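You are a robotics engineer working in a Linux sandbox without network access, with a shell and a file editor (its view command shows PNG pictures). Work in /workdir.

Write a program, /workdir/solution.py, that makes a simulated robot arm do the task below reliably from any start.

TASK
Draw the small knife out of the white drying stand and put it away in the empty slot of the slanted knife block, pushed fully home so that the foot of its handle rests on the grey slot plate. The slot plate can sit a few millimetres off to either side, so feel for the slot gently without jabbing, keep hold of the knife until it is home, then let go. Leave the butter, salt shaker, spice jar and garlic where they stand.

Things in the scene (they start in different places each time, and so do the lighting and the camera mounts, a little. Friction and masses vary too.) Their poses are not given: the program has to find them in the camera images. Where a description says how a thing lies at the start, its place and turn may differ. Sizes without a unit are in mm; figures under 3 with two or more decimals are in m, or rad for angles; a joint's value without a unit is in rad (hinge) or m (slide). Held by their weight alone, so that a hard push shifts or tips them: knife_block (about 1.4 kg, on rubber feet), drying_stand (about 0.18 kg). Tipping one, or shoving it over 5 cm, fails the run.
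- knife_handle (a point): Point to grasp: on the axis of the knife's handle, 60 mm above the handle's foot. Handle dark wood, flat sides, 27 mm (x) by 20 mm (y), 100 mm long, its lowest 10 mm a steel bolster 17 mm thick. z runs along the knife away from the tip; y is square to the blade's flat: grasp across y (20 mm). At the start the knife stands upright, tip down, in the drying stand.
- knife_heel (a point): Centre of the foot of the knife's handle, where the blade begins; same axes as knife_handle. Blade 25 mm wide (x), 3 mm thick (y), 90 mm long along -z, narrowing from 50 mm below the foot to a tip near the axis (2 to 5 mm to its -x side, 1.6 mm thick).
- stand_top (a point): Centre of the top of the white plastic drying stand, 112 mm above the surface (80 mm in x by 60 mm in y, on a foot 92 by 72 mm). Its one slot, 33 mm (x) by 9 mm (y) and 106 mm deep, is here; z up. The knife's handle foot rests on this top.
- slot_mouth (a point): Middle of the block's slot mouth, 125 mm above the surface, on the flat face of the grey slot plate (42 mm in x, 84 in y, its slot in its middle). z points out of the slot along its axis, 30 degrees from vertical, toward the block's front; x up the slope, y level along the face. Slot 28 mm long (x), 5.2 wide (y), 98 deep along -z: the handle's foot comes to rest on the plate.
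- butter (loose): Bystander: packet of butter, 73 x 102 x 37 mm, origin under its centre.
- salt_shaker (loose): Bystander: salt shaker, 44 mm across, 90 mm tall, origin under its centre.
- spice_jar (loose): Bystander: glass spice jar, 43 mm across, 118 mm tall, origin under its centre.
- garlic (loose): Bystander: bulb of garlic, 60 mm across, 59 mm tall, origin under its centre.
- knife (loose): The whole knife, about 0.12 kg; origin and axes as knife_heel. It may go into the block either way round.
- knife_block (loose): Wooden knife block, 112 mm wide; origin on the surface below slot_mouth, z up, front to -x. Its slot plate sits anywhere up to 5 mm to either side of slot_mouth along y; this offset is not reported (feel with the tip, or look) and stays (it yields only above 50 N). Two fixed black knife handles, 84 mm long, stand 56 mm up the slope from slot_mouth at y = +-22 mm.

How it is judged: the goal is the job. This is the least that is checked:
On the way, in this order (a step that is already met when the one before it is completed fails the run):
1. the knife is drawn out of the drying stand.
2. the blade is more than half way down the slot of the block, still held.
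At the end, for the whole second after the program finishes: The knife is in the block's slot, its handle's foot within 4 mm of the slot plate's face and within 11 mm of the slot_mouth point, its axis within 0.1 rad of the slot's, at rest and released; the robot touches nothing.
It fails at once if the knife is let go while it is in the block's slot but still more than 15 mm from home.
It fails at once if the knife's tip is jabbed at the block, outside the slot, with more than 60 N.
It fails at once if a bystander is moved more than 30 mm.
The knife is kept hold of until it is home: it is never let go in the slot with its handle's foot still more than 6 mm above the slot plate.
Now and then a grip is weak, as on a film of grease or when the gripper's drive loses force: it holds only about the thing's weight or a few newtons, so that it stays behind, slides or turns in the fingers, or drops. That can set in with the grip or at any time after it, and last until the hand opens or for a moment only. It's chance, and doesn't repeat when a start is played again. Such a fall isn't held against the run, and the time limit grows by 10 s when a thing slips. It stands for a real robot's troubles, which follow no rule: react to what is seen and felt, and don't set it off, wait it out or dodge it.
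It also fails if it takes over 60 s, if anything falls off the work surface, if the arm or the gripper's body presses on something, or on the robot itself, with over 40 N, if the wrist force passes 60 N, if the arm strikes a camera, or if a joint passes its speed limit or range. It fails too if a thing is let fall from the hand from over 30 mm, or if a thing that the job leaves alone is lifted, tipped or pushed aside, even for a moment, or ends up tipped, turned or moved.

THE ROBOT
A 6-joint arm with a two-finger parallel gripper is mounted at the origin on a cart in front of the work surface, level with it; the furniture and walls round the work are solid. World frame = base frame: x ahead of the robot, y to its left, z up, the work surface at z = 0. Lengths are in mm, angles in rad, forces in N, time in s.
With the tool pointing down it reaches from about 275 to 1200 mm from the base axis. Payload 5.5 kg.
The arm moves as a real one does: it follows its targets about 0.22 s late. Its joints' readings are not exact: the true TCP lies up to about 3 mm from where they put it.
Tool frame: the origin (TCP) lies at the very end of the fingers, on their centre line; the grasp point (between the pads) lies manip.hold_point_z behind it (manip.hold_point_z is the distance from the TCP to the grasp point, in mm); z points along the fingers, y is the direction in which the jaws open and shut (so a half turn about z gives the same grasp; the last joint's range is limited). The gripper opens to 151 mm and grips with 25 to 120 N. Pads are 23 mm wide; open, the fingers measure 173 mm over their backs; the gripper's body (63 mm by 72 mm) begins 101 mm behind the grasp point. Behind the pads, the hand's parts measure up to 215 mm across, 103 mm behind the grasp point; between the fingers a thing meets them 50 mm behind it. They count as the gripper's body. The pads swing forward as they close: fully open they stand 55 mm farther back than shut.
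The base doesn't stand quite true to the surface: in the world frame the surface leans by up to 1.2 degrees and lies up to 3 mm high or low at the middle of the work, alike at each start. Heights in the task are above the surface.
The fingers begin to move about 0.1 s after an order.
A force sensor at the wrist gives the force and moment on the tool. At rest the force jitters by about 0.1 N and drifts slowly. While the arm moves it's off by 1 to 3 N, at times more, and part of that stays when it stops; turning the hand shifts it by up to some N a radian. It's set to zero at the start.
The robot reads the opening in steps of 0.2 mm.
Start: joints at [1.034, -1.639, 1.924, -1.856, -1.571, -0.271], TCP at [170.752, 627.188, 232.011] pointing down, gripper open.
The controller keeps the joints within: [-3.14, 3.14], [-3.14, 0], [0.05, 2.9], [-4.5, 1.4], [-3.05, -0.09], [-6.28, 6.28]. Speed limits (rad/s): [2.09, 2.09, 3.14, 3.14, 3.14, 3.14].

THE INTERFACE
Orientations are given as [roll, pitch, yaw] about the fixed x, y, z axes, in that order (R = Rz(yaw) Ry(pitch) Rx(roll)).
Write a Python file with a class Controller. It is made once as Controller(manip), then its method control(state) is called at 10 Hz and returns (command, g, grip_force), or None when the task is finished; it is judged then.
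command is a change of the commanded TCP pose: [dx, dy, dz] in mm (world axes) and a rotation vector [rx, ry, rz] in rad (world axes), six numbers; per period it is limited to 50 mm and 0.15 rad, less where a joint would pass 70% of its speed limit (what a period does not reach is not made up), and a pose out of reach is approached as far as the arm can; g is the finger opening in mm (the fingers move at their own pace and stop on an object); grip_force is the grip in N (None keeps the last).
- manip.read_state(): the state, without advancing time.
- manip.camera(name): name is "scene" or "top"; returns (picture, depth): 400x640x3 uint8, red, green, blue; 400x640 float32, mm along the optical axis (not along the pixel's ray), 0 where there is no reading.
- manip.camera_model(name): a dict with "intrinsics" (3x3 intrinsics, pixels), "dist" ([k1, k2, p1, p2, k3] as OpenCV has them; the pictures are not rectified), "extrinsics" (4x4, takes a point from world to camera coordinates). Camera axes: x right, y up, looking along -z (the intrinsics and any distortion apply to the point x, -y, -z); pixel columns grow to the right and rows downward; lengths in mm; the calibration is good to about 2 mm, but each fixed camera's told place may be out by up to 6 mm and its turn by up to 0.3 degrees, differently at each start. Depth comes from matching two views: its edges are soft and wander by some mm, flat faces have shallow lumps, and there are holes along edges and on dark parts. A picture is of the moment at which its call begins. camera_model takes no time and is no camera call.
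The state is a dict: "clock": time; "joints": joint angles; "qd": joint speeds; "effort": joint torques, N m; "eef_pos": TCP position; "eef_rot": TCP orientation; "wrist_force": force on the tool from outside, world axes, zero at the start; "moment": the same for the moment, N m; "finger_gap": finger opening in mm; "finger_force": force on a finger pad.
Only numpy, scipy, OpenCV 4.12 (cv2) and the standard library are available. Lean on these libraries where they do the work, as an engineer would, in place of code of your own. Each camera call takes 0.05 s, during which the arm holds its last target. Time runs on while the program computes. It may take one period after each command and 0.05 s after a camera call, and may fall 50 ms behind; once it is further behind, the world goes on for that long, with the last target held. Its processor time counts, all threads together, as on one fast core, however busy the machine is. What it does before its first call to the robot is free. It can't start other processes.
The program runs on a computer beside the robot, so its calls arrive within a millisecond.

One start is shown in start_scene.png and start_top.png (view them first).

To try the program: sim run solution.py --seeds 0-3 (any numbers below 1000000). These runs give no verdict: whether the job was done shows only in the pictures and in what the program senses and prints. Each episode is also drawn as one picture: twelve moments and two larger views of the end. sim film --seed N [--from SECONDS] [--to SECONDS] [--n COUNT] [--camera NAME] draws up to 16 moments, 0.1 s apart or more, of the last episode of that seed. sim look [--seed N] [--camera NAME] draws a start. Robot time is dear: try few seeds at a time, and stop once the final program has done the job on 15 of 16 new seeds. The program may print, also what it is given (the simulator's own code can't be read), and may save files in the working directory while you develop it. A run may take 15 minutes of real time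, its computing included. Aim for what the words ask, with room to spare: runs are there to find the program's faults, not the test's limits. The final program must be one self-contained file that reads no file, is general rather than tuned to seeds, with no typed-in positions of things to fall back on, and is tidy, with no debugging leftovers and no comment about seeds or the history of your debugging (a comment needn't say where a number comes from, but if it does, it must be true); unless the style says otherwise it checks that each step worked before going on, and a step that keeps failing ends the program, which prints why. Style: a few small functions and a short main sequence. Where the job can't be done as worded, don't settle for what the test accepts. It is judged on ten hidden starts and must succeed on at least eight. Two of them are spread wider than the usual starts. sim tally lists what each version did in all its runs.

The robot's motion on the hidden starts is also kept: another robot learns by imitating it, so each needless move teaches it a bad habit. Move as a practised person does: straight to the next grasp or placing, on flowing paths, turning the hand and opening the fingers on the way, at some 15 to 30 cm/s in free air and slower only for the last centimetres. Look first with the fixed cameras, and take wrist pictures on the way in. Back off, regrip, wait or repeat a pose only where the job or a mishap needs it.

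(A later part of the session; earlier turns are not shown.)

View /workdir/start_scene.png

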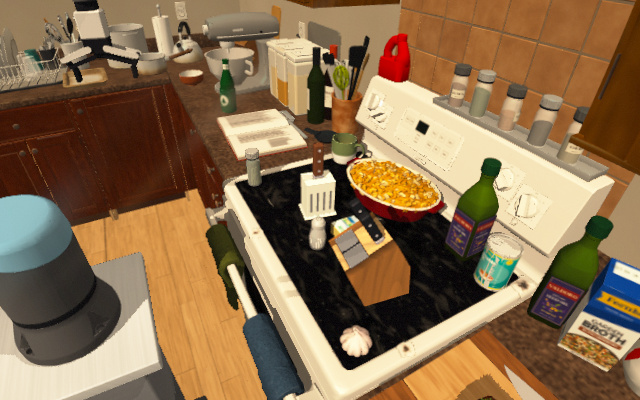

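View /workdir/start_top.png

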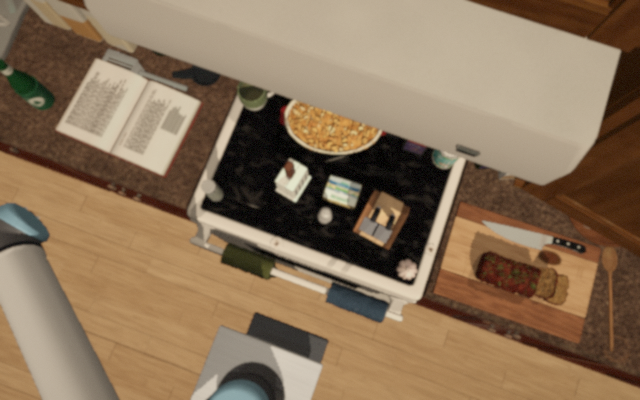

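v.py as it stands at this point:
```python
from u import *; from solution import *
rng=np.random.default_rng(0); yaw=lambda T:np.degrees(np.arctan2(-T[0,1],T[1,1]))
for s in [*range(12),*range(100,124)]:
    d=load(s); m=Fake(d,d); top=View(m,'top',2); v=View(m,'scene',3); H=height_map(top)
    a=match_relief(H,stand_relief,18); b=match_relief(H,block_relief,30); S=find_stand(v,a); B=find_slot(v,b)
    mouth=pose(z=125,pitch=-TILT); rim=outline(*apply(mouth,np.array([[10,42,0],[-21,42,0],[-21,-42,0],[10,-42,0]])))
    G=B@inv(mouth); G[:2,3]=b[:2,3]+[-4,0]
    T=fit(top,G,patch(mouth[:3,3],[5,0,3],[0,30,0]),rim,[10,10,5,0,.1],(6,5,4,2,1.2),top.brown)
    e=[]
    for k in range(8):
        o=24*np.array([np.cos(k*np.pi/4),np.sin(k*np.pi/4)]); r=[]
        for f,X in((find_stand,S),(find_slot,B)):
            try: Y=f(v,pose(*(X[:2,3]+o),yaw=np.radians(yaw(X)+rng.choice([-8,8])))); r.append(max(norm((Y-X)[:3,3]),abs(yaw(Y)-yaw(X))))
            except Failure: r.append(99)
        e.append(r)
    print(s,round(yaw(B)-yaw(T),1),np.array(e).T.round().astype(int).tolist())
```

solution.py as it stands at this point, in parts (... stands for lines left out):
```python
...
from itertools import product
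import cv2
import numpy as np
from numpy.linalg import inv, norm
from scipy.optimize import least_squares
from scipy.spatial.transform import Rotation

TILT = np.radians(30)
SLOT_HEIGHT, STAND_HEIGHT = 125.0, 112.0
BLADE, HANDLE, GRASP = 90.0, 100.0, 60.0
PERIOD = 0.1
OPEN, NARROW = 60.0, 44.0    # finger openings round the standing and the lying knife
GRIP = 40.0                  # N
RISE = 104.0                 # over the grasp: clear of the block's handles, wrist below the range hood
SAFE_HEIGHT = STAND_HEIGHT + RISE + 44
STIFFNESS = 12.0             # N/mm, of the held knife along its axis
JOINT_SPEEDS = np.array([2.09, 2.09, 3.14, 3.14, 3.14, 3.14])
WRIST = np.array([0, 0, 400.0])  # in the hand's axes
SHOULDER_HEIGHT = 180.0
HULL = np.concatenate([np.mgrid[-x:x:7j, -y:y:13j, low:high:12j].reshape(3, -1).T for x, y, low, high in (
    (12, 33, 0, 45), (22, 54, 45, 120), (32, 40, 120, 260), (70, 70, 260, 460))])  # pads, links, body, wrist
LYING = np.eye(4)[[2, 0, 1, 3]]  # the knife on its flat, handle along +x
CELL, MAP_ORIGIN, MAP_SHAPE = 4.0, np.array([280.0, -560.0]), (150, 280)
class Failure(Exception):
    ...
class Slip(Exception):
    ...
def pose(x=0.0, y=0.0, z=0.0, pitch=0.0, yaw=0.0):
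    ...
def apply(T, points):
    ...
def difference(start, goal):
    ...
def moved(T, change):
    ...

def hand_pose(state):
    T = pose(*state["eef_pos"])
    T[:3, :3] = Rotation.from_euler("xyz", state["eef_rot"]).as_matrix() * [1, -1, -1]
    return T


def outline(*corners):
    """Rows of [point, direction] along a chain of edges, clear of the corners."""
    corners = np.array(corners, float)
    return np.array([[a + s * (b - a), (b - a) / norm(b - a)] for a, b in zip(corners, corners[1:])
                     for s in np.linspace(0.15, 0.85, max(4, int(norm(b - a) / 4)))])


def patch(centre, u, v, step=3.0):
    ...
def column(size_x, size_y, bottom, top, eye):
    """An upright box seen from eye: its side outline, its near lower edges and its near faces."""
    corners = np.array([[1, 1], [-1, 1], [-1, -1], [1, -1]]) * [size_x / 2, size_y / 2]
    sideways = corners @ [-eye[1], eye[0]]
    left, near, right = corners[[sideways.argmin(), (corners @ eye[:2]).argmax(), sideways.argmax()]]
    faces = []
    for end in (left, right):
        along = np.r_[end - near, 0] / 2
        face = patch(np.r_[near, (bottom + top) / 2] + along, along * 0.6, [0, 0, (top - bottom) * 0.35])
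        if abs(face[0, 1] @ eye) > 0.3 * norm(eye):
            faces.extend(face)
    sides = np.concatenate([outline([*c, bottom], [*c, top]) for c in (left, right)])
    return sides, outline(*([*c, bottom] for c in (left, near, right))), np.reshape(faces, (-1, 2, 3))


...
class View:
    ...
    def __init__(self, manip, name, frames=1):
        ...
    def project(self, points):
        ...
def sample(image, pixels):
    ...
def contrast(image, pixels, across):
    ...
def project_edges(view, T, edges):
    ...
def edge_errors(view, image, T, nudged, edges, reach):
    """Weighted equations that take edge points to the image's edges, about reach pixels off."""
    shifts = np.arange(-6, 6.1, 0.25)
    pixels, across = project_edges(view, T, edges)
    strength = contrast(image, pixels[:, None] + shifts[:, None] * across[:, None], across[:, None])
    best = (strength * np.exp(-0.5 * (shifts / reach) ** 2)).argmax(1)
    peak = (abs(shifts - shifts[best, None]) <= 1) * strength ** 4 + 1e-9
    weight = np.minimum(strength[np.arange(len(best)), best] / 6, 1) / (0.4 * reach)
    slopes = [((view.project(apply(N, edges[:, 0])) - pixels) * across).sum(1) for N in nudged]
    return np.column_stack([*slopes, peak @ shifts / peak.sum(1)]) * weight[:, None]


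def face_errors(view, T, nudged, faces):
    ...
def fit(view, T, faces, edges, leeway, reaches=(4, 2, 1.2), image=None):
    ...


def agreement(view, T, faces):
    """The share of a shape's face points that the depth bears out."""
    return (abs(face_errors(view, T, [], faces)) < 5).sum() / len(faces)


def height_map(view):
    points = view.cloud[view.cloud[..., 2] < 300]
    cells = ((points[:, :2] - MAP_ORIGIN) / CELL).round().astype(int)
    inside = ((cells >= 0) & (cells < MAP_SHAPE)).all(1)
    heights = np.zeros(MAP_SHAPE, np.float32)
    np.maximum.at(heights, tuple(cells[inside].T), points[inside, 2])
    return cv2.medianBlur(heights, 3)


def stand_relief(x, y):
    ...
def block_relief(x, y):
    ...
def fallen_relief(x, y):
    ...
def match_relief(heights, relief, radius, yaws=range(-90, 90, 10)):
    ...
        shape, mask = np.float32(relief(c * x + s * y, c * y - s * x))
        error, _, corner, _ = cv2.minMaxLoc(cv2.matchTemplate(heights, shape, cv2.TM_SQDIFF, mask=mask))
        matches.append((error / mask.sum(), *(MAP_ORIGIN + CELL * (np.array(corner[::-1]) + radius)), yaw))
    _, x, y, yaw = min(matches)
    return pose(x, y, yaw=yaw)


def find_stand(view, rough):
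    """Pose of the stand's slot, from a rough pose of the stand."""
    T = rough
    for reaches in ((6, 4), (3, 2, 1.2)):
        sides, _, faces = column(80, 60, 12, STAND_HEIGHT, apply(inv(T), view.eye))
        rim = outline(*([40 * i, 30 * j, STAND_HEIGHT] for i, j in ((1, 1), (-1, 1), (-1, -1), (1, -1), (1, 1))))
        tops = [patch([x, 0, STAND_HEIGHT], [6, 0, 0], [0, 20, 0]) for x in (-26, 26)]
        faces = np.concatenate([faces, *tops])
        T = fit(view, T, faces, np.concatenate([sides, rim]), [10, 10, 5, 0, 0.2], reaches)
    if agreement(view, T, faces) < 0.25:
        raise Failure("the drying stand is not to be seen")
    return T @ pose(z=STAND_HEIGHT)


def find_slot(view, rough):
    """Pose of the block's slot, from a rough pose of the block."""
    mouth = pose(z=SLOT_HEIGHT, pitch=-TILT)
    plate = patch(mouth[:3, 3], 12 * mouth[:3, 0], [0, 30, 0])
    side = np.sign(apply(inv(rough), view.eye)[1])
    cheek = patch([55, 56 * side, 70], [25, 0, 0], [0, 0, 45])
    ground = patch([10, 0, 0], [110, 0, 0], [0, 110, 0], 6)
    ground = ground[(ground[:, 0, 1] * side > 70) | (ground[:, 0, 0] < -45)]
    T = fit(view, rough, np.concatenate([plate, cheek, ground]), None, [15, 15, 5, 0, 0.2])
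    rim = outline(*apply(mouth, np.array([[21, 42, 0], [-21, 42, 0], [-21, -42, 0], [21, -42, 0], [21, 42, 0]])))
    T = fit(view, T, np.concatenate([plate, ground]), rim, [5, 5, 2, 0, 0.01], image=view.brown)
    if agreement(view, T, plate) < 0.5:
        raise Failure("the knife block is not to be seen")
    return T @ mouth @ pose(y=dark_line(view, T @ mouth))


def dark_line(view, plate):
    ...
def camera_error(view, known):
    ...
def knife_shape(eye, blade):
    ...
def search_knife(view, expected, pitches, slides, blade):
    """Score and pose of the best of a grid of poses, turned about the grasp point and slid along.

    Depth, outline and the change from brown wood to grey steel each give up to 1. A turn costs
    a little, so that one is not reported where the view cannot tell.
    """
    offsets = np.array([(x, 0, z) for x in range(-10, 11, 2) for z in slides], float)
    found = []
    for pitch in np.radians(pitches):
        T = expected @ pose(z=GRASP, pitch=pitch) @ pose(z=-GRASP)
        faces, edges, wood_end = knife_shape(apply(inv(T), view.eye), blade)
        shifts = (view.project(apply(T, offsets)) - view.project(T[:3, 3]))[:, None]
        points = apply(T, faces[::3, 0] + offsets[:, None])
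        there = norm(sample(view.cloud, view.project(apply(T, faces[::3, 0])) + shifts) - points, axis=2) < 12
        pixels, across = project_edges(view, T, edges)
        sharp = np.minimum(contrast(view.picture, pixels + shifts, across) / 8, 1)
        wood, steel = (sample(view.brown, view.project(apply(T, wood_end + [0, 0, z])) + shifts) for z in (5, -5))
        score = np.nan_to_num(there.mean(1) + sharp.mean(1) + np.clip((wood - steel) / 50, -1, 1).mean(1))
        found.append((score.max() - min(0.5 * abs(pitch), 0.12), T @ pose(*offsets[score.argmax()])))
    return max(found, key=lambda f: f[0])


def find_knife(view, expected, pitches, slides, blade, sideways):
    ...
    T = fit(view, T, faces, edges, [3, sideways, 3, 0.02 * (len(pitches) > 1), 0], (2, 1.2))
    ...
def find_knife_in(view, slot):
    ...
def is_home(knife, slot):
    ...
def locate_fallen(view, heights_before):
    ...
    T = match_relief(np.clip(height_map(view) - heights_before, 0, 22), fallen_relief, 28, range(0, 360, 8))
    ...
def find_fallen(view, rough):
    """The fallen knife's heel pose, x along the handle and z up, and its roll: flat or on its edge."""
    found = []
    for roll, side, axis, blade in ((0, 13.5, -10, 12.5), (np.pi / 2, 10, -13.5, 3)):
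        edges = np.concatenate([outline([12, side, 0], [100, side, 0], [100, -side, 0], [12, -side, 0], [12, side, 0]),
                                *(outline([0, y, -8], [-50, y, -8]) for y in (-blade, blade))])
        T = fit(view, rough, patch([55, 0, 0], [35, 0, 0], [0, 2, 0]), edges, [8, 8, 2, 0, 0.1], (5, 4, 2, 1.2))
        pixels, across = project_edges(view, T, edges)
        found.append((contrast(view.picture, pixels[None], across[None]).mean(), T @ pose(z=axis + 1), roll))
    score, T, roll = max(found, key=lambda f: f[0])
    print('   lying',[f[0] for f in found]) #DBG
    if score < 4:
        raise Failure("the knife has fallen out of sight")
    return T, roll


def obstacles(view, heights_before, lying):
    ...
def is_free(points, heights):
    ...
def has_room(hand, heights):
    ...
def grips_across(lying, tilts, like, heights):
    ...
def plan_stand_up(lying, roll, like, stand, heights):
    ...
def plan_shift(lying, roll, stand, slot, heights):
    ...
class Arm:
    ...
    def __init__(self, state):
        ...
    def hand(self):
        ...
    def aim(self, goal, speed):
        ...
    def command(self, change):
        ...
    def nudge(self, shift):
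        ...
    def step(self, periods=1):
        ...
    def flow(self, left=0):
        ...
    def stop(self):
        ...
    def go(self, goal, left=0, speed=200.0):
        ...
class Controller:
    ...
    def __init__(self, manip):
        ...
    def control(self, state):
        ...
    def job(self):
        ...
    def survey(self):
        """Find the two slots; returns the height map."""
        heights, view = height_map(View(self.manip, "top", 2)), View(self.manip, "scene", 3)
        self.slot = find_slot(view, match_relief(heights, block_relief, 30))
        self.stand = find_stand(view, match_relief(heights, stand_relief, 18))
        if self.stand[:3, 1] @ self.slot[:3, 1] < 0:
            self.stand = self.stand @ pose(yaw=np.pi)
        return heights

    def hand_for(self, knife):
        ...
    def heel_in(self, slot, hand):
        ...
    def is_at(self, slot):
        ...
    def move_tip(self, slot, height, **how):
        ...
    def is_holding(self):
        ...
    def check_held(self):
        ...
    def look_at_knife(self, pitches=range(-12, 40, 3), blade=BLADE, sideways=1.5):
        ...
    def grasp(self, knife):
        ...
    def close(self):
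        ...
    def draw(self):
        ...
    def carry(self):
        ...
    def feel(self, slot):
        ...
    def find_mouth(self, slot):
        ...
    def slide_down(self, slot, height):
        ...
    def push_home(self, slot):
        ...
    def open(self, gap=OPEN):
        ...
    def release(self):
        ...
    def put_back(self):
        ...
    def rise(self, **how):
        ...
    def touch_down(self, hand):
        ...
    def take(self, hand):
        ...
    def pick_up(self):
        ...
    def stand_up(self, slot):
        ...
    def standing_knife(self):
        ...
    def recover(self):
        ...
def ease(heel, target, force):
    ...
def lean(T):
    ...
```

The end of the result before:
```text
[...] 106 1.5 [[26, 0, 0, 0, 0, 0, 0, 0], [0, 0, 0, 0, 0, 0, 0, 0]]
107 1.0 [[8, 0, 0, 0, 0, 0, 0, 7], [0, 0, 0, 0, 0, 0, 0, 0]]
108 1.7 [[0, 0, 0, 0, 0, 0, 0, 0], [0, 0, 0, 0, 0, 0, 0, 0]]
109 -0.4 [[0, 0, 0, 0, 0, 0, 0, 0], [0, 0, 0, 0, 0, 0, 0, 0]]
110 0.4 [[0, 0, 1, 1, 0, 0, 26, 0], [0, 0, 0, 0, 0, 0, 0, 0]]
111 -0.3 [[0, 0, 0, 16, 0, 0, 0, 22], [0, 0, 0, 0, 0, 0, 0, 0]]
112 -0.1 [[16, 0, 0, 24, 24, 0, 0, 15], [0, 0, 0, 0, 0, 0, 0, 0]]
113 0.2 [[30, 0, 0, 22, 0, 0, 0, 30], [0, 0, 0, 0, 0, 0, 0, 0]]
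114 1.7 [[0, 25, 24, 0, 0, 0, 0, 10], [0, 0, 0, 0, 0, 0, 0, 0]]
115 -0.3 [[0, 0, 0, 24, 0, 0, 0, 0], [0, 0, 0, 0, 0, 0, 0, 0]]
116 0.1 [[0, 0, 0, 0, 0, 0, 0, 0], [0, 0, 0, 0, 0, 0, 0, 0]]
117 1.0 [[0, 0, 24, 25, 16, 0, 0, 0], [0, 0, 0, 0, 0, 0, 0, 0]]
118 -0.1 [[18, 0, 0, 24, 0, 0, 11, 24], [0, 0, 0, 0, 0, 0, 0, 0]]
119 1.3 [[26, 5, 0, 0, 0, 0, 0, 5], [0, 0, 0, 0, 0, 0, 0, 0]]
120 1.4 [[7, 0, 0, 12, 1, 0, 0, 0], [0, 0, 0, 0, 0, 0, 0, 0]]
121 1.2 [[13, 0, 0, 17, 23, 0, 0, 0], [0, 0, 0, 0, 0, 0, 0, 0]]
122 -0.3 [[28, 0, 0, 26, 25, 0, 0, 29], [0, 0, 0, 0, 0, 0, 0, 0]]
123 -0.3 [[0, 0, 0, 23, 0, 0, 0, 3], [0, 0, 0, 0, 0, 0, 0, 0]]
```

```bash
cd /workdir; python3 - <<'E'
s=open('solution.py').read()
def rep(a,b):
    global s
    assert s.count(a)==1,(a,s.count(a)); s=s.replace(a,b)
a=s.index("def find_stand"); b=s.index("def find_slot")
s=s[:a]+'''def find_stand(view, rough):
    """Pose of the stand's slot: the best of a few fits begun around a rough pose of the stand."""
    sides, _, faces = column(80, 60, 12, STAND_HEIGHT, apply(inv(rough), view.eye))
    edges = np.concatenate([sides, outline(*rectangle(80, 60) + [0, 0, STAND_HEIGHT])])
    faces = np.concatenate([faces, *(patch([x, 0, STAND_HEIGHT], [6, 0, 0], [0, 20, 0]) for x in (-26, 26))])
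    fits = [fit(view, rough @ pose(x, y), faces, edges, [10, 10, 5, 0, 0.2], (6, 4, 2, 1.2))
            for x, y in ((0, 0), (15, 0), (-15, 0), (0, 15), (0, -15))]
    T = max(fits, key=lambda T: sharpness(view, T, edges))
    if agreement(view, T, faces) < 0.25:
        raise Failure("the drying stand is not to be seen")
    return T @ pose(z=STAND_HEIGHT)


'''+s[b:]
rep("def outline(",'''def rectangle(size_x, size_y):
    """The corners of a level rectangle about the origin, the first one repeated."""
    return np.array([[1, 1, 0], [-1, 1, 0], [-1, -1, 0], [1, -1, 0], [1, 1, 0]]) * [size_x / 2, size_y / 2, 0]


def outline(''')
rep("np.array([[1, 1], [-1, 1], [-1, -1], [1, -1]]) * [size_x / 2, size_y / 2]","rectangle(size_x, size_y)[:4, :2]")
rep("np.array([[21, 42, 0], [-21, 42, 0], [-21, -42, 0], [21, -42, 0], [21, 42, 0]])","rectangle(42, 84)")
rep("outline([12, side, 0], [100, side, 0], [100, -side, 0], [12, -side, 0], [12, side, 0]),","outline(*rectangle(88, width) + [56, 0, 0]),")
rep("for roll, side, axis, blade in ((0, 13.5, -10, 12.5), (np.pi / 2, 10, -13.5, 3))","for roll, width, axis, blade in ((0, 27, -10, 12.5), (np.pi / 2, 20, -13.5, 3))")
rep('''        pixels, across = project_edges(view, T, edges)
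        found.append((contrast(view.picture, pixels[None], across[None]).mean(), T @''','''        found.append((sharpness(view, T, edges), T @''')
rep("def height_map(",'''def sharpness(view, T, edges):
    """How well the picture bears out a shape's edges."""
    pixels, across = project_edges(view, T, edges)
    return contrast(view.picture, pixels[None], across[None]).mean()


def height_map(''')
rep('''        self.slot = find_slot(view, match_relief(heights, block_relief, 30))
        self.stand = find_stand(view, match_relief(heights, stand_relief, 18))
''','''        block, stand = match_relief(heights, block_relief, 30), match_relief(heights, stand_relief, 18)
        self.slot = find_slot(view, block)
        self.stand = find_stand(view, pose(*(self.slot - block)[:2, 3]) @ stand)
''')
rep("BLADE, HANDLE, GRASP = 90.0, 100.0, 60.0","BLADE, GRASP = 90.0, 60.0")
open('solution.py','w').write(s)
E
python3 v.py | awk '{print $1,$3,$4,$5,$6,$7,$8,$9,$10}' | grep -v '0, 0, 0, 0, 0, 0, 0, 0\]'; cp solution.py solution_dbg.py; grep -v '#DBG' solution_dbg.py > solution.py; cat solution.py
```

```text
0 [[0, 0, 1, 1, 1, 0, 0, 0],
1 [[0, 0, 0, 0, 0, 0, 1, 0],
2 [[0, 0, 0, 0, 0, 0, 0, 3],
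4 [[3, 3, 3, 0, 0, 3, 0, 3],
8 [[2, 2, 2, 2, 0, 4, 4, 2],
9 [[3, 3, 3, 3, 0, 3, 2, 3],
10 [[1, 0, 0, 0, 0, 0, 0, 0],
11 [[0, 0, 6, 6, 6, 0, 0, 6],
103 [[1, 0, 0, 0, 0, 0, 0, 0],
105 [[0, 0, 0, 0, 2, 2, 0, 0],
106 [[1, 0, 1, 1, 1, 1, 0, 0],
109 [[0, 0, 0, 0, 0, 1, 0, 0],
112 [[4, 0, 4, 0, 0, 4, 4, 4],
114 [[1, 1, 0, 1, 0, 0, 0, 0],
117 [[1, 1, 0, 0, 0, 1, 1, 1],
119 [[5, 5, 0, 5, 5, 0, 0, 0],
120 [[0, 1, 1, 0, 1, 1, 1, 1],
122 [[0, 0, 0, 0, 0, 0, 0, 2],
"""Draw the knife out of the drying stand and push it home in the knife block.

Poses are 4x4 matrices in mm. The hand's pose has its origin at the TCP and z pointing back up
the tool, so that hand, knife and slots all share the same axes when lined up.
"""
from itertools import product

import cv2
import numpy as np
from numpy.linalg import inv, norm
from scipy.optimize import least_squares
from scipy.spatial.transform import Rotation

TILT = np.radians(30)
SLOT_HEIGHT, STAND_HEIGHT = 125.0, 112.0
BLADE, GRASP = 90.0, 60.0
PERIOD = 0.1
OPEN, NARROW = 60.0, 44.0    # finger openings round the standing and the lying knife
GRIP = 40.0                  # N
RISE = 104.0                 # over the grasp: clear of the block's handles, wrist below the range hood
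SAFE_HEIGHT = STAND_HEIGHT + RISE + 44
STIFFNESS = 12.0             # N/mm, of the held knife along its axis
JOINT_SPEEDS = np.array([2.09, 2.09, 3.14, 3.14, 3.14, 3.14])
WRIST = np.array([0, 0, 400.0])  # in the hand's axes
SHOULDER_HEIGHT = 180.0
HULL = np.concatenate([np.mgrid[-x:x:7j, -y:y:13j, low:high:12j].reshape(3, -1).T for x, y, low, high in (
    (12, 33, 0, 45), (22, 54, 45, 120), (32, 40, 120, 260), (70, 70, 260, 460))])  # pads, links, body, wrist
LYING = np.eye(4)[[2, 0, 1, 3]]  # the knife on its flat, handle along +x
CELL, MAP_ORIGIN, MAP_SHAPE = 4.0, np.array([280.0, -560.0]), (150, 280)


class Failure(Exception):
    """The job cannot go on."""


class Slip(Exception):
    """The knife is not where the hand should have it."""


# ---------------------------------------------------------------- geometry

def pose(x=0.0, y=0.0, z=0.0, pitch=0.0, yaw=0.0):
    cp, sp, cy, sy = np.cos(pitch), np.sin(pitch), np.cos(yaw), np.sin(yaw)
    return np.array([[cy * cp, -sy, cy * sp, x], [sy * cp, cy, sy * sp, y], [-sp, 0, cp, z], [0, 0, 0, 1]])


def apply(T, points):
    return points @ T[:3, :3].T + T[:3, 3]


def difference(start, goal):
    """Shift and rotation vector, in world axes, from one pose to another."""
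    turn = Rotation.from_matrix(goal[:3, :3] @ start[:3, :3].T)
    return np.r_[goal[:3, 3] - start[:3, 3], turn.as_rotvec()]


def moved(T, change):
    result = pose(*(T[:3, 3] + change[:3]))
    result[:3, :3] = Rotation.from_rotvec(change[3:]).as_matrix() @ T[:3, :3]
    return result


def hand_pose(state):
    T = pose(*state["eef_pos"])
    T[:3, :3] = Rotation.from_euler("xyz", state["eef_rot"]).as_matrix() * [1, -1, -1]
    return T


def rectangle(size_x, size_y):
    """The corners of a level rectangle about the origin, the first one repeated."""
    return np.array([[1, 1, 0], [-1, 1, 0], [-1, -1, 0], [1, -1, 0], [1, 1, 0]]) * [size_x / 2, size_y / 2, 0]


def outline(*corners):
    """Rows of [point, direction] along a chain of edges, clear of the corners."""
    corners = np.array(corners, float)
    return np.array([[a + s * (b - a), (b - a) / norm(b - a)] for a, b in zip(corners, corners[1:])
                     for s in np.linspace(0.15, 0.85, max(4, int(norm(b - a) / 4)))])


def patch(centre, u, v, step=3.0):
    """Rows of [point, normal] over the rectangle centre +- u +- v."""
    a, b = (np.linspace(-1, 1, 2 + int(norm(w) / step))[:, None] * w for w in (u, v))
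    points = (centre + a[:, None] + b[None]).reshape(-1, 3)
    normal = np.cross(u, v) / norm(np.cross(u, v))
    return np.stack([points, np.broadcast_to(normal, points.shape)], 1)


def column(size_x, size_y, bottom, top, eye):
    """An upright box seen from eye: its side outline, its near lower edges and its near faces."""
    corners = rectangle(size_x, size_y)[:4, :2]
    sideways = corners @ [-eye[1], eye[0]]
    left, near, right = corners[[sideways.argmin(), (corners @ eye[:2]).argmax(), sideways.argmax()]]
    faces = []
    for end in (left, right):
        along = np.r_[end - near, 0] / 2
        face = patch(np.r_[near, (bottom + top) / 2] + along, along * 0.6, [0, 0, (top - bottom) * 0.35])
        if abs(face[0, 1] @ eye) > 0.3 * norm(eye):
            faces.extend(face)
    sides = np.concatenate([outline([*c, bottom], [*c, top]) for c in (left, right)])
    return sides, outline(*([*c, bottom] for c in (left, near, right))), np.reshape(faces, (-1, 2, 3))


# ---------------------------------------------------------------- vision

class View:
    """The mean of a few pictures from one camera, with a world point for each pixel."""

    rays = {}

    def __init__(self, manip, name, frames=1):
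        self.hand = hand_pose(manip.read_state())
        pictures, depths = map(np.array, zip(*(manip.camera(name) for _ in range(frames))))
        model = manip.camera_model(name)
        self.lens = model["intrinsics"], model["dist"]
        self.from_world = np.diag([1.0, -1, -1, 1]) @ model["extrinsics"]
        self.eye = inv(self.from_world)[:3, 3]
        self.picture = pictures.mean(0, dtype=np.float32)
        red, _, blue = cv2.split(self.picture)
        self.brown = 255 * (red - blue) / (red + blue + 10)
        readings = (depths > 0).sum(0, dtype=np.float32)
        self.depth = depths.sum(0) / np.where(readings > 0, readings, np.nan)
        if name not in self.rays:
            self.rays[name] = cv2.initInverseRectificationMap(
                *self.lens, None, np.eye(3), self.depth.shape[::-1], cv2.CV_32FC2)[0]
        points = np.dstack([self.rays[name] * self.depth[..., None], self.depth])
        self.cloud = cv2.transform(points, inv(self.from_world)[:3])

    def project(self, points):
        local = apply(self.from_world, points).reshape(-1, 3)
        pixels = cv2.projectPoints(local, np.zeros(3), np.zeros(3), *self.lens)[0]
        return pixels.reshape(points.shape[:-1] + (2,))


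def sample(image, pixels):
    """Interpolate an image at a 2D array of pixel positions; NaN outside it."""
    return cv2.remap(image, pixels.astype(np.float32), None, cv2.INTER_LINEAR, borderValue=(np.nan,) * 4)


def contrast(image, pixels, across):
    """How strong an edge the image has at each pixel position, across the given directions."""
    step = sample(image, pixels + 0.7 * across) - sample(image, pixels - 0.7 * across)
    return np.sqrt(np.nan_to_num(norm(np.atleast_3d(step), axis=2)))


def project_edges(view, T, edges):
    """Pixel positions of edge points, and the pixel directions across them."""
    pixels = view.project(apply(T, edges[:, 0]))
    along = view.project(apply(T, edges.sum(1))) - pixels
    return pixels, along[:, ::-1] * [1, -1] / norm(along, axis=1, keepdims=True)


def edge_errors(view, image, T, nudged, edges, reach):
    """Weighted equations that take edge points to the image's edges, about reach pixels off."""
    shifts = np.arange(-6, 6.1, 0.25)
    pixels, across = project_edges(view, T, edges)
    strength = contrast(image, pixels[:, None] + shifts[:, None] * across[:, None], across[:, None])
    best = (strength * np.exp(-0.5 * (shifts / reach) ** 2)).argmax(1)
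    peak = (abs(shifts - shifts[best, None]) <= 1) * strength ** 4 + 1e-9
    weight = np.minimum(strength[np.arange(len(best)), best] / 6, 1) / (0.4 * reach)
    slopes = [((view.project(apply(N, edges[:, 0])) - pixels) * across).sum(1) for N in nudged]
    return np.column_stack([*slopes, peak @ shifts / peak.sum(1)]) * weight[:, None]


def face_errors(view, T, nudged, faces):
    """Equations, in mm, that take face points to the measured surface."""
    points, normals = apply(T, faces[:, 0]), faces[:, 1] @ T[:3, :3].T
    targets = [apply(N, faces[:, 0]) for N in nudged] + [sample(view.cloud, view.project(points)[None])[0]]
    rows = np.column_stack([((target - points) * normals).sum(1) for target in targets])
    return rows[abs(rows[:, -1]) < 30]


def fit(view, T, faces, edges, leeway, reaches=(4, 2, 1.2), image=None):
    """Refine a pose on the depth of flat faces and on edges in the picture.

    leeway is the change to expect in each argument of pose().
    """
    image, x = view.picture if image is None else image, np.zeros(5)
    for reach in reaches:
        now, nudged = T @ pose(*x * leeway), [T @ pose(*(x + d) * leeway) for d in np.eye(5) * 0.01]
        rows = [face_errors(view, now, nudged, faces) / 4, np.c_[np.eye(5) * 0.01, -x]]
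        if edges is not None:
            rows.append(edge_errors(view, image, now, nudged, edges, reach))
        A, b = np.vstack(rows)[:, :5] * 100, np.vstack(rows)[:, 5]
        x += least_squares(lambda d: A @ d - b, np.zeros(5), lambda d: A.copy(), loss="cauchy").x
    return T @ pose(*x * leeway)


def agreement(view, T, faces):
    """The share of a shape's face points that the depth bears out."""
    return (abs(face_errors(view, T, [], faces)) < 5).sum() / len(faces)


def sharpness(view, T, edges):
    """How well the picture bears out a shape's edges."""
    pixels, across = project_edges(view, T, edges)
    return contrast(view.picture, pixels[None], across[None]).mean()


def height_map(view):
    points = view.cloud[view.cloud[..., 2] < 300]
    cells = ((points[:, :2] - MAP_ORIGIN) / CELL).round().astype(int)
    inside = ((cells >= 0) & (cells < MAP_SHAPE)).all(1)
    heights = np.zeros(MAP_SHAPE, np.float32)
    np.maximum.at(heights, tuple(cells[inside].T), points[inside, 2])
    return cv2.medianBlur(heights, 3)


def stand_relief(x, y):
    """Heights of the stand and knife from above, and where to compare them."""
    heights = STAND_HEIGHT * ((abs(x) < 40) & (abs(y) < 30)) + 88 * ((abs(x) < 13) & (abs(y) < 10))
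    return heights, (abs(x) < 56) & (abs(y) < 46)


def block_relief(x, y):
    """Heights of the block from above, and where to compare them."""
    roof = np.minimum(SLOT_HEIGHT + x * np.tan(TILT), 160 - (x - 60) / np.tan(TILT))
    heights = roof * ((x > -28) & (abs(y) < 56))
    heights[(abs(x - 20) < 22) & (abs(abs(y) - 22) < 8)] = 205
    return heights, (x > -42) & (x < 100) & (abs(y) < 68)


def fallen_relief(x, y):
    """Heights of the knife lying flat with its handle along +x, and where to compare them."""
    return (abs(y) < 13) * (10 * (abs(x - 12) < 88) + 10 * (abs(x - 50) < 50)), abs(y) < 24


def match_relief(heights, relief, radius, yaws=range(-90, 90, 10)):
    """Rough pose, on the surface, at which a relief best matches the height map."""
    x, y = np.mgrid[-radius:radius + 1, -radius:radius + 1] * CELL
    matches = []
    for yaw in np.radians(yaws):
        c, s = np.cos(yaw), np.sin(yaw)
        shape, mask = np.float32(relief(c * x + s * y, c * y - s * x))
        error, _, corner, _ = cv2.minMaxLoc(cv2.matchTemplate(heights, shape, cv2.TM_SQDIFF, mask=mask))
        matches.append((error / mask.sum(), *(MAP_ORIGIN + CELL * (np.array(corner[::-1]) + radius)), yaw))
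    _, x, y, yaw = min(matches)
    return pose(x, y, yaw=yaw)


def find_stand(view, rough):
    """Pose of the stand's slot: the best of a few fits begun around a rough pose of the stand."""
    sides, _, faces = column(80, 60, 12, STAND_HEIGHT, apply(inv(rough), view.eye))
    edges = np.concatenate([sides, outline(*rectangle(80, 60) + [0, 0, STAND_HEIGHT])])
    faces = np.concatenate([faces, *(patch([x, 0, STAND_HEIGHT], [6, 0, 0], [0, 20, 0]) for x in (-26, 26))])
    fits = [fit(view, rough @ pose(x, y), faces, edges, [10, 10, 5, 0, 0.2], (6, 4, 2, 1.2))
            for x, y in ((0, 0), (15, 0), (-15, 0), (0, 15), (0, -15))]
    T = max(fits, key=lambda T: sharpness(view, T, edges))
    if agreement(view, T, faces) < 0.25:
        raise Failure("the drying stand is not to be seen")
    return T @ pose(z=STAND_HEIGHT)


def find_slot(view, rough):
    """Pose of the block's slot, from a rough pose of the block."""
    mouth = pose(z=SLOT_HEIGHT, pitch=-TILT)
    plate = patch(mouth[:3, 3], 12 * mouth[:3, 0], [0, 30, 0])
    side = np.sign(apply(inv(rough), view.eye)[1])
    cheek = patch([55, 56 * side, 70], [25, 0, 0], [0, 0, 45])
    ground = patch([10, 0, 0], [110, 0, 0], [0, 110, 0], 6)
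    ground = ground[(ground[:, 0, 1] * side > 70) | (ground[:, 0, 0] < -45)]
    T = fit(view, rough, np.concatenate([plate, cheek, ground]), None, [15, 15, 5, 0, 0.2])
    rim = outline(*apply(mouth, rectangle(42, 84)))
    T = fit(view, T, np.concatenate([plate, ground]), rim, [5, 5, 2, 0, 0.01], image=view.brown)
    if agreement(view, T, plate) < 0.5:
        raise Failure("the knife block is not to be seen")
    return T @ mouth @ pose(y=dark_line(view, T @ mouth))


def dark_line(view, plate):
    """Where across the plate the slot's narrow dark line runs."""
    x, y = np.mgrid[-17:17:18j, -8:8:65j]
    grey = sample(view.picture.mean(2), view.project(apply(plate, np.dstack([x, y, 0 * x]))))
    depth = (np.minimum(grey[:, :-32], grey[:, 32:]) - grey[:, 16:-16]).mean(0)
    weights = np.maximum(depth - 0.6 * depth.max(), 0) + 1e-9
    return weights @ y[0, 16:-16] / weights.sum()


def camera_error(view, known):
    """How far from its reported place the camera sees the hand's grey housing; known if it is hidden."""
    sides, lower, faces = column(40, 70, 176, 242, apply(inv(view.hand), view.eye) - [0, 0, 200])
    seen = fit(view, view.hand, faces, np.concatenate([sides, lower]), [8, 8, 8, 0, 0], (6, 4, 2, 1.2))
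    return pose(*(seen - view.hand)[:3, 3]) if agreement(view, seen, faces) > 0.4 else known


def knife_shape(eye, blade):
    """Faces, edges and the wood's lower end of the knife below the fingers, with so much blade showing."""
    sides, wood_end, faces = column(27, 20, 12, 36, eye * [1, 1, 0])
    edges = np.concatenate([sides, wood_end, *(outline([x, 0, 0], [x, 0, -50]) for x in (-12.5, 12.5))])
    if abs(eye[1]) > 0.3 * norm(eye):
        faces = np.concatenate([faces, patch([0, 0, -25], [5, 0, 0], [0, 0, 22])])
    return faces[faces[:, 0, 2] > -blade], edges[edges[:, 0, 2] > -blade], wood_end[:, 0]


def search_knife(view, expected, pitches, slides, blade):
    """Score and pose of the best of a grid of poses, turned about the grasp point and slid along.

    Depth, outline and the change from brown wood to grey steel each give up to 1. A turn costs
    a little, so that one is not reported where the view cannot tell.
    """
    offsets = np.array([(x, 0, z) for x in range(-10, 11, 2) for z in slides], float)
    found = []
    for pitch in np.radians(pitches):
        T = expected @ pose(z=GRASP, pitch=pitch) @ pose(z=-GRASP)
        faces, edges, wood_end = knife_shape(apply(inv(T), view.eye), blade)
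        shifts = (view.project(apply(T, offsets)) - view.project(T[:3, 3]))[:, None]
        points = apply(T, faces[::3, 0] + offsets[:, None])
< truncated lines 326-446 >
...te)

    def aim(self, goal, speed):
        """Add a stroke, at this mean speed, from where the present ones end to goal."""
        change = difference(self.goal, goal)
        seconds = max(norm(change[:3]) / speed, norm(change[3:]) / 0.6, norm(change[:3]) ** 0.5 / 13, 0.2)
        progress = np.linspace(0, 1, 1 + int(np.ceil(seconds / PERIOD)))
        self.strokes.append(list(np.diff(progress ** 2 * (3 - 2 * progress))[:, None] * change))
        self.goal = goal

    def command(self, change):
        self.target = moved(self.target, change)
        self.held_back |= (abs(self.state["qd"]) > 0.6 * JOINT_SPEEDS).any()
        return change, self.gap, GRIP

    def nudge(self, shift):
        """A command that shifts the target directly, between strokes."""
        command = self.command(np.r_[shift, 0, 0, 0])
        self.goal = self.target
        return command

    def step(self, periods=1):
        for _ in range(periods):
            change = sum((stroke.pop(0) for stroke in self.strokes), np.zeros(6))
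            self.strokes = [stroke for stroke in self.strokes if stroke]
            yield self.command(change)
            if norm(self.state["wrist_force"]) > 35:
                raise Failure("the hand has run into something")

    def flow(self, left=0):
        """Follow the strokes until only so many periods of them are left."""
        while max(map(len, self.strokes), default=0) > left:
            yield from self.step()

    def stop(self):
        """Cut the strokes short, come to rest and take the pose reached as the target."""
        self.strokes = [[stroke[0] * 0.6, stroke[0] * 0.25] for stroke in self.strokes]
        yield from self.step(8)
        self.target = self.goal = self.hand
        self.held_back = False

    def go(self, goal, left=0, speed=200.0):
        """Move to goal, making up for what the joints' speed limits may cut from the commands."""
        self.aim(goal, speed)
        yield from self.flow(left)
        if self.held_back:
            yield from self.flow()
            yield from self.stop()
            self.aim(goal, speed=100)
            yield from self.flow(left)


# ---------------------------------------------------------------- the job

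class Controller:
    """The slots and the knife are kept in the scene camera's coordinates, the hand in the arm's."""

    def __init__(self, manip):
        self.manip, self.arm, self.steps = manip, None, self.job()
        self.to_camera = np.eye(4)
        self.grip = self.nominal_grip = pose(z=manip.hold_point_z - GRASP)  # the knife in the hand

    def control(self, state):
        self.arm = self.arm or Arm(state)
        self.arm.state = state
        try:
            return next(self.steps, None)
        except Failure as why:
            print("Giving up:", why)
            return None

    def job(self):
        self.first_heights = self.survey()
        for attempt in range(4):
            try:
                knife = (yield from self.recover()) if attempt else self.stand
                yield from self.grasp(knife)
                if self.is_at(self.stand):
                    yield from self.draw()
                    yield from self.carry()
                    yield from self.find_mouth(self.slot)
                yield from self.push_home(self.slot)
                yield from self.release()
                print("The knife is home in the block.")
                return
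            except Slip as why:
                print("Slip:", why)
        raise Failure("the knife keeps slipping")

    def survey(self):
        """Find the two slots; returns the height map."""
        heights, view = height_map(View(self.manip, "top", 2)), View(self.manip, "scene", 3)
        block, stand = match_relief(heights, block_relief, 30), match_relief(heights, stand_relief, 18)
        self.slot = find_slot(view, block)
        self.stand = find_stand(view, pose(*(self.slot - block)[:2, 3]) @ stand)
        if self.stand[:3, 1] @ self.slot[:3, 1] < 0:
            self.stand = self.stand @ pose(yaw=np.pi)
        return heights

    def hand_for(self, knife):
        return inv(self.to_camera) @ knife @ inv(self.grip)

    def heel_in(self, slot, hand):
        """Where a hand pose puts the foot of the knife's handle, in a slot's axes."""
        return (inv(slot) @ self.to_camera @ hand @ self.grip)[:3, 3]

    def is_at(self, slot):
        return norm(self.heel_in(slot, self.arm.hand)[:2]) < 90

    def move_tip(self, slot, height, **how):
        """Line the knife up with a slot, its tip at a height above the mouth."""
        yield from self.arm.go(self.hand_for(slot @ pose(z=BLADE + height)), **how)

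    def is_holding(self):
        return 14 < self.arm.state["finger_gap"] < 30

    def check_held(self):
        if not self.is_holding():
            raise Slip("the knife is not between the fingers")

    def look_at_knife(self, pitches=range(-12, 40, 3), blade=BLADE, sideways=1.5):
        """The knife's pose in the hand, as the scene camera sees it."""
        self.check_held()
        view = View(self.manip, "scene")
        hand = self.to_camera @ view.hand
        knife = find_knife(view, hand @ self.nominal_grip, pitches, range(-56, 15, 2), blade, sideways)
        if knife is None:
            raise Slip("the knife is not to be seen in the hand")
        return inv(hand) @ knife

    def grasp(self, knife):
        """Come down over the handle, correcting the camera by the hand's own image, and close."""
        arm, self.grip = self.arm, self.nominal_grip
        arm.gap = OPEN
        if abs(self.heel_in(knife, arm.hand)[1]) > 10 or not self.is_at(knife):
            yield from arm.go(self.hand_for(knife @ pose(z=RISE)), left=2)
            yield from arm.go(self.hand_for(knife), left=3)
            self.to_camera = camera_error(View(self.manip, "scene"), self.to_camera)
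        yield from arm.go(self.hand_for(knife))
        yield from self.close()

    def close(self):
        arm = self.arm
        yield from arm.step(1)
        self.free_force, arm.gap = arm.state["wrist_force"], 0.0
        yield from arm.step(5)
        self.check_held()

    def draw(self):
        """Lift the blade clear of the stand and see that the knife has come along."""
        yield from self.move_tip(self.stand, RISE - BLADE)
        self.grip = self.look_at_knife(pitches=[0], blade=50)
        if self.grip[2, 3] < self.nominal_grip[2, 3] - 7:
            raise Slip("the knife is staying behind in the stand")

    def carry(self):
        """Take the knife over to the block and down toward the slot, watching how it sits in the hand."""
        behind = max(0, (inv(self.slot) @ self.stand)[0, 3] - 80)
        ahead = self.slot @ pose(x=-0.16 * behind)  # keeps the blade in front of the block's other knives
        for slot, height, left, most in ((ahead, 45, 7, 0.25), (ahead, 45, 1, 0.14), (self.slot, 16, 0, 0.14)):
            yield from self.move_tip(slot, height, left=left, speed=175)
            self.grip = self.look_at_knife()
            if abs(lean(self.grip)) > most:
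                raise Slip("the knife has turned in the fingers")

    def feel(self, slot):
        """Heel position, commanded heel position and contact force, in a slot's axes."""
        self.check_held()
        force = (self.arm.state["wrist_force"] - self.free_force) @ slot[:3, :3]
        return self.heel_in(slot, self.arm.hand), self.heel_in(slot, self.arm.target), force

    def find_mouth(self, slot):
        """Lower the tip; if it lands beside the slot, slide it lightly to and fro until it drops in."""
        yield from self.move_tip(slot, 5, speed=30)
        self.free_force, turns = self.arm.state["wrist_force"], [5, -5, 9, -9]
        while turns:
            heel, target, force = self.feel(slot)
            if heel[2] < BLADE - 4 and force[2] < 2:
                return
            shift = [0, 0, -0.9]
            if force[2] > 2:
                shift = [0, np.clip(turns[0] - target[1], -0.9, 0.9), ease(heel, target, force)]
                if abs(turns[0] - target[1]) < 0.9:
                    turns.pop(0)
            yield self.arm.nudge(slot[:3, :3] @ shift)
        raise Slip("the tip has not found the slot")

    def slide_down(self, slot, height):
        """Slide the blade in, yielding to side forces, until the heel is at a height; True if it bears first."""
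        pace = 2.0
        while True:
            heel, target, force = self.feel(slot)
            if force[2] > (5 if heel[2] < 6 else 10):
                yield self.arm.nudge(slot[:3, 2] * ease(heel, target, force))
                return True
            if heel[2] < height:
                return False
            pace = min(pace + 2, np.clip(0.45 * (target[2] - 2.5), 0.6, 6))
            give = 0.15 * (force[:2] - np.clip(force[:2], -0.8, 0.8))
            yield self.arm.nudge(slot[:3, :3] @ [*give, -pace])

    def push_home(self, slot):
        """Slide the blade down until the handle's foot is felt and seen to rest on the mouth."""
        if self.heel_in(slot, self.arm.hand)[2] > 70:
            yield from self.slide_down(slot, 65)
            seen = self.look_at_knife(blade=50, sideways=0)
            slipped = inv(self.grip) @ seen
            if abs(lean(slipped)) > 0.27:
                self.grip = seen
                raise Slip("the knife has turned on the mouth of the slot")
            if slipped[2, 3] < -4:
                self.grip = self.grip @ pose(z=slipped[2, 3])
        for _ in range(3):
            bears = yield from self.slide_down(slot, -14)
            felt = bears and abs(self.heel_in(slot, self.arm.hand)[2]) < 6
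            knife = find_knife_in(View(self.manip, "scene"), slot)
            if felt if knife is None else is_home(knife, slot):
                return
            yield from self.arm.go(self.arm.goal @ pose(z=5))
            yield from self.arm.step(2)
        raise Slip("the knife does not go home")

    def open(self, gap=OPEN):
        self.arm.gap = gap
        yield from self.arm.step(3)

    def release(self):
        """Let go, back off along the handle and see that the knife has stayed home."""
        yield from self.open()
        yield from self.arm.go(self.arm.goal @ pose(z=80))
        yield from self.arm.step(2)
        knife = find_knife_in(View(self.manip, "scene"), self.slot)
        if knife is None or not is_home(knife, self.slot):
            raise Slip("the knife has not stayed home")

    def put_back(self):
        """Stand the knife in the drying stand again, however it now sits in the hand."""
        if self.is_at(self.slot):
            rise = max(0, BLADE + 45 - self.heel_in(self.slot, self.arm.hand)[2])
            yield from self.arm.go(pose(*self.slot[:3, 2] * rise) @ self.arm.goal, speed=80)
        if self.is_at(self.stand) and self.heel_in(self.stand, self.arm.hand)[2] < BLADE - 6:
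            self.free_force = self.arm.state["wrist_force"]
        else:
            for _ in range(3):
                yield from self.move_tip(self.stand, 16)
                yield from self.arm.step(3)
                before, self.grip = self.grip, self.look_at_knife(blade=60)
                if norm((self.grip - before) @ [0, 0, -BLADE, 1]) < 5:
                    break
            yield from self.find_mouth(self.stand)
        yield from self.push_home(self.stand)

    def rise(self, **how):
        yield from self.arm.go(pose(z=max(0, SAFE_HEIGHT - self.arm.goal[2, 3])) @ self.arm.goal, **how)

    def touch_down(self, hand):
        """Go over to a hand pose near the surface, then down until it touches or is 9 mm lower."""
        arm, hand = self.arm, inv(self.to_camera) @ hand
        over = SAFE_HEIGHT - hand[2, 3] if norm((hand - arm.goal)[:2, 3]) > 60 else 60
        yield from arm.go(pose(z=over) @ hand)
        yield from arm.go(pose(z=7) @ hand)
        yield from arm.step(3)
        free = arm.state["wrist_force"][2]
        while arm.state["wrist_force"][2] < free + 3 and arm.goal[2, 3] > hand[2, 3] - 9:
            yield arm.nudge([0, 0, -0.6])
        yield arm.nudge([0, 0, 1.5])

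    def take(self, hand):
        """Grip the lying knife with the fingertips just off the surface, and lift it."""
        self.arm.gap = NARROW
        yield from self.touch_down(hand)
        yield from self.arm.go(pose(z=4.5) @ self.arm.goal)
        yield from self.close()
        yield from self.rise()
        self.check_held()

    def pick_up(self):
        """Take the fallen knife across its handle; returns the stand's slot, the way round to use it."""
        view = View(self.manip, "top", 3)
        to_scene = pose(*(self.stand - find_stand(view, self.stand @ pose(z=-STAND_HEIGHT)))[:3, 3])
        lying, roll = find_fallen(view, locate_fallen(view, self.first_heights))
        heights, lying = obstacles(view, self.first_heights, lying), to_scene @ lying
        plan = plan_stand_up(lying, roll, np.eye(4), self.stand, heights)
        if plan is None:
            take, lay, plan = plan_shift(lying, roll, self.stand, self.slot, heights)
            yield from self.take(take)
            yield from self.touch_down(lay)
            yield from self.open(NARROW)
            yield from self.arm.go(self.arm.goal @ pose(z=50))
        hand, self.grip, slot = plan
        yield from self.take(hand)
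        return slot

    def stand_up(self, slot):
        """Turn the picked-up knife upright and leave it in the stand."""
        yield from self.arm.go(pose(*(self.arm.goal + slot)[:2, 3] / 2, SAFE_HEIGHT))
        yield from self.move_tip(slot, 16)
        yield from self.find_mouth(slot)
        yield from self.slide_down(slot, -6)
        yield from self.open()
        yield from self.arm.go(self.arm.goal @ pose(z=70))
        yield from self.rise()

    def standing_knife(self):
        view = View(self.manip, "scene")
        knife = find_knife_in(view, self.stand)
        return find_knife_in(view, self.slot) if knife is None else knife

    def recover(self):
        """After a slip, get the knife standing free in a slot; returns its pose there."""
        yield from self.arm.stop()
        if self.is_holding():
            yield from self.put_back()
        yield from self.open()
        knife = self.standing_knife()
        if knife is None:  # clear the cameras' view and look afresh
            yield from self.rise(left=2)
            yield from self.arm.go(pose(*self.arm.start[:2, 3], SAFE_HEIGHT))
            self.survey()
            knife = self.standing_knife()
        if knife is None:
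            slot = yield from self.pick_up()
            yield from self.stand_up(slot)
            knife = self.stand
        return knife


def ease(heel, target, force):
    """The change of commanded height that leaves a contact pressed with a few newtons."""
    return heel[2] + force[2] / STIFFNESS - 0.55 - target[2]


def lean(T):
    """Pitch of a pose about its y axis."""
    return np.arctan2(-T[2, 0], T[2, 2])
```

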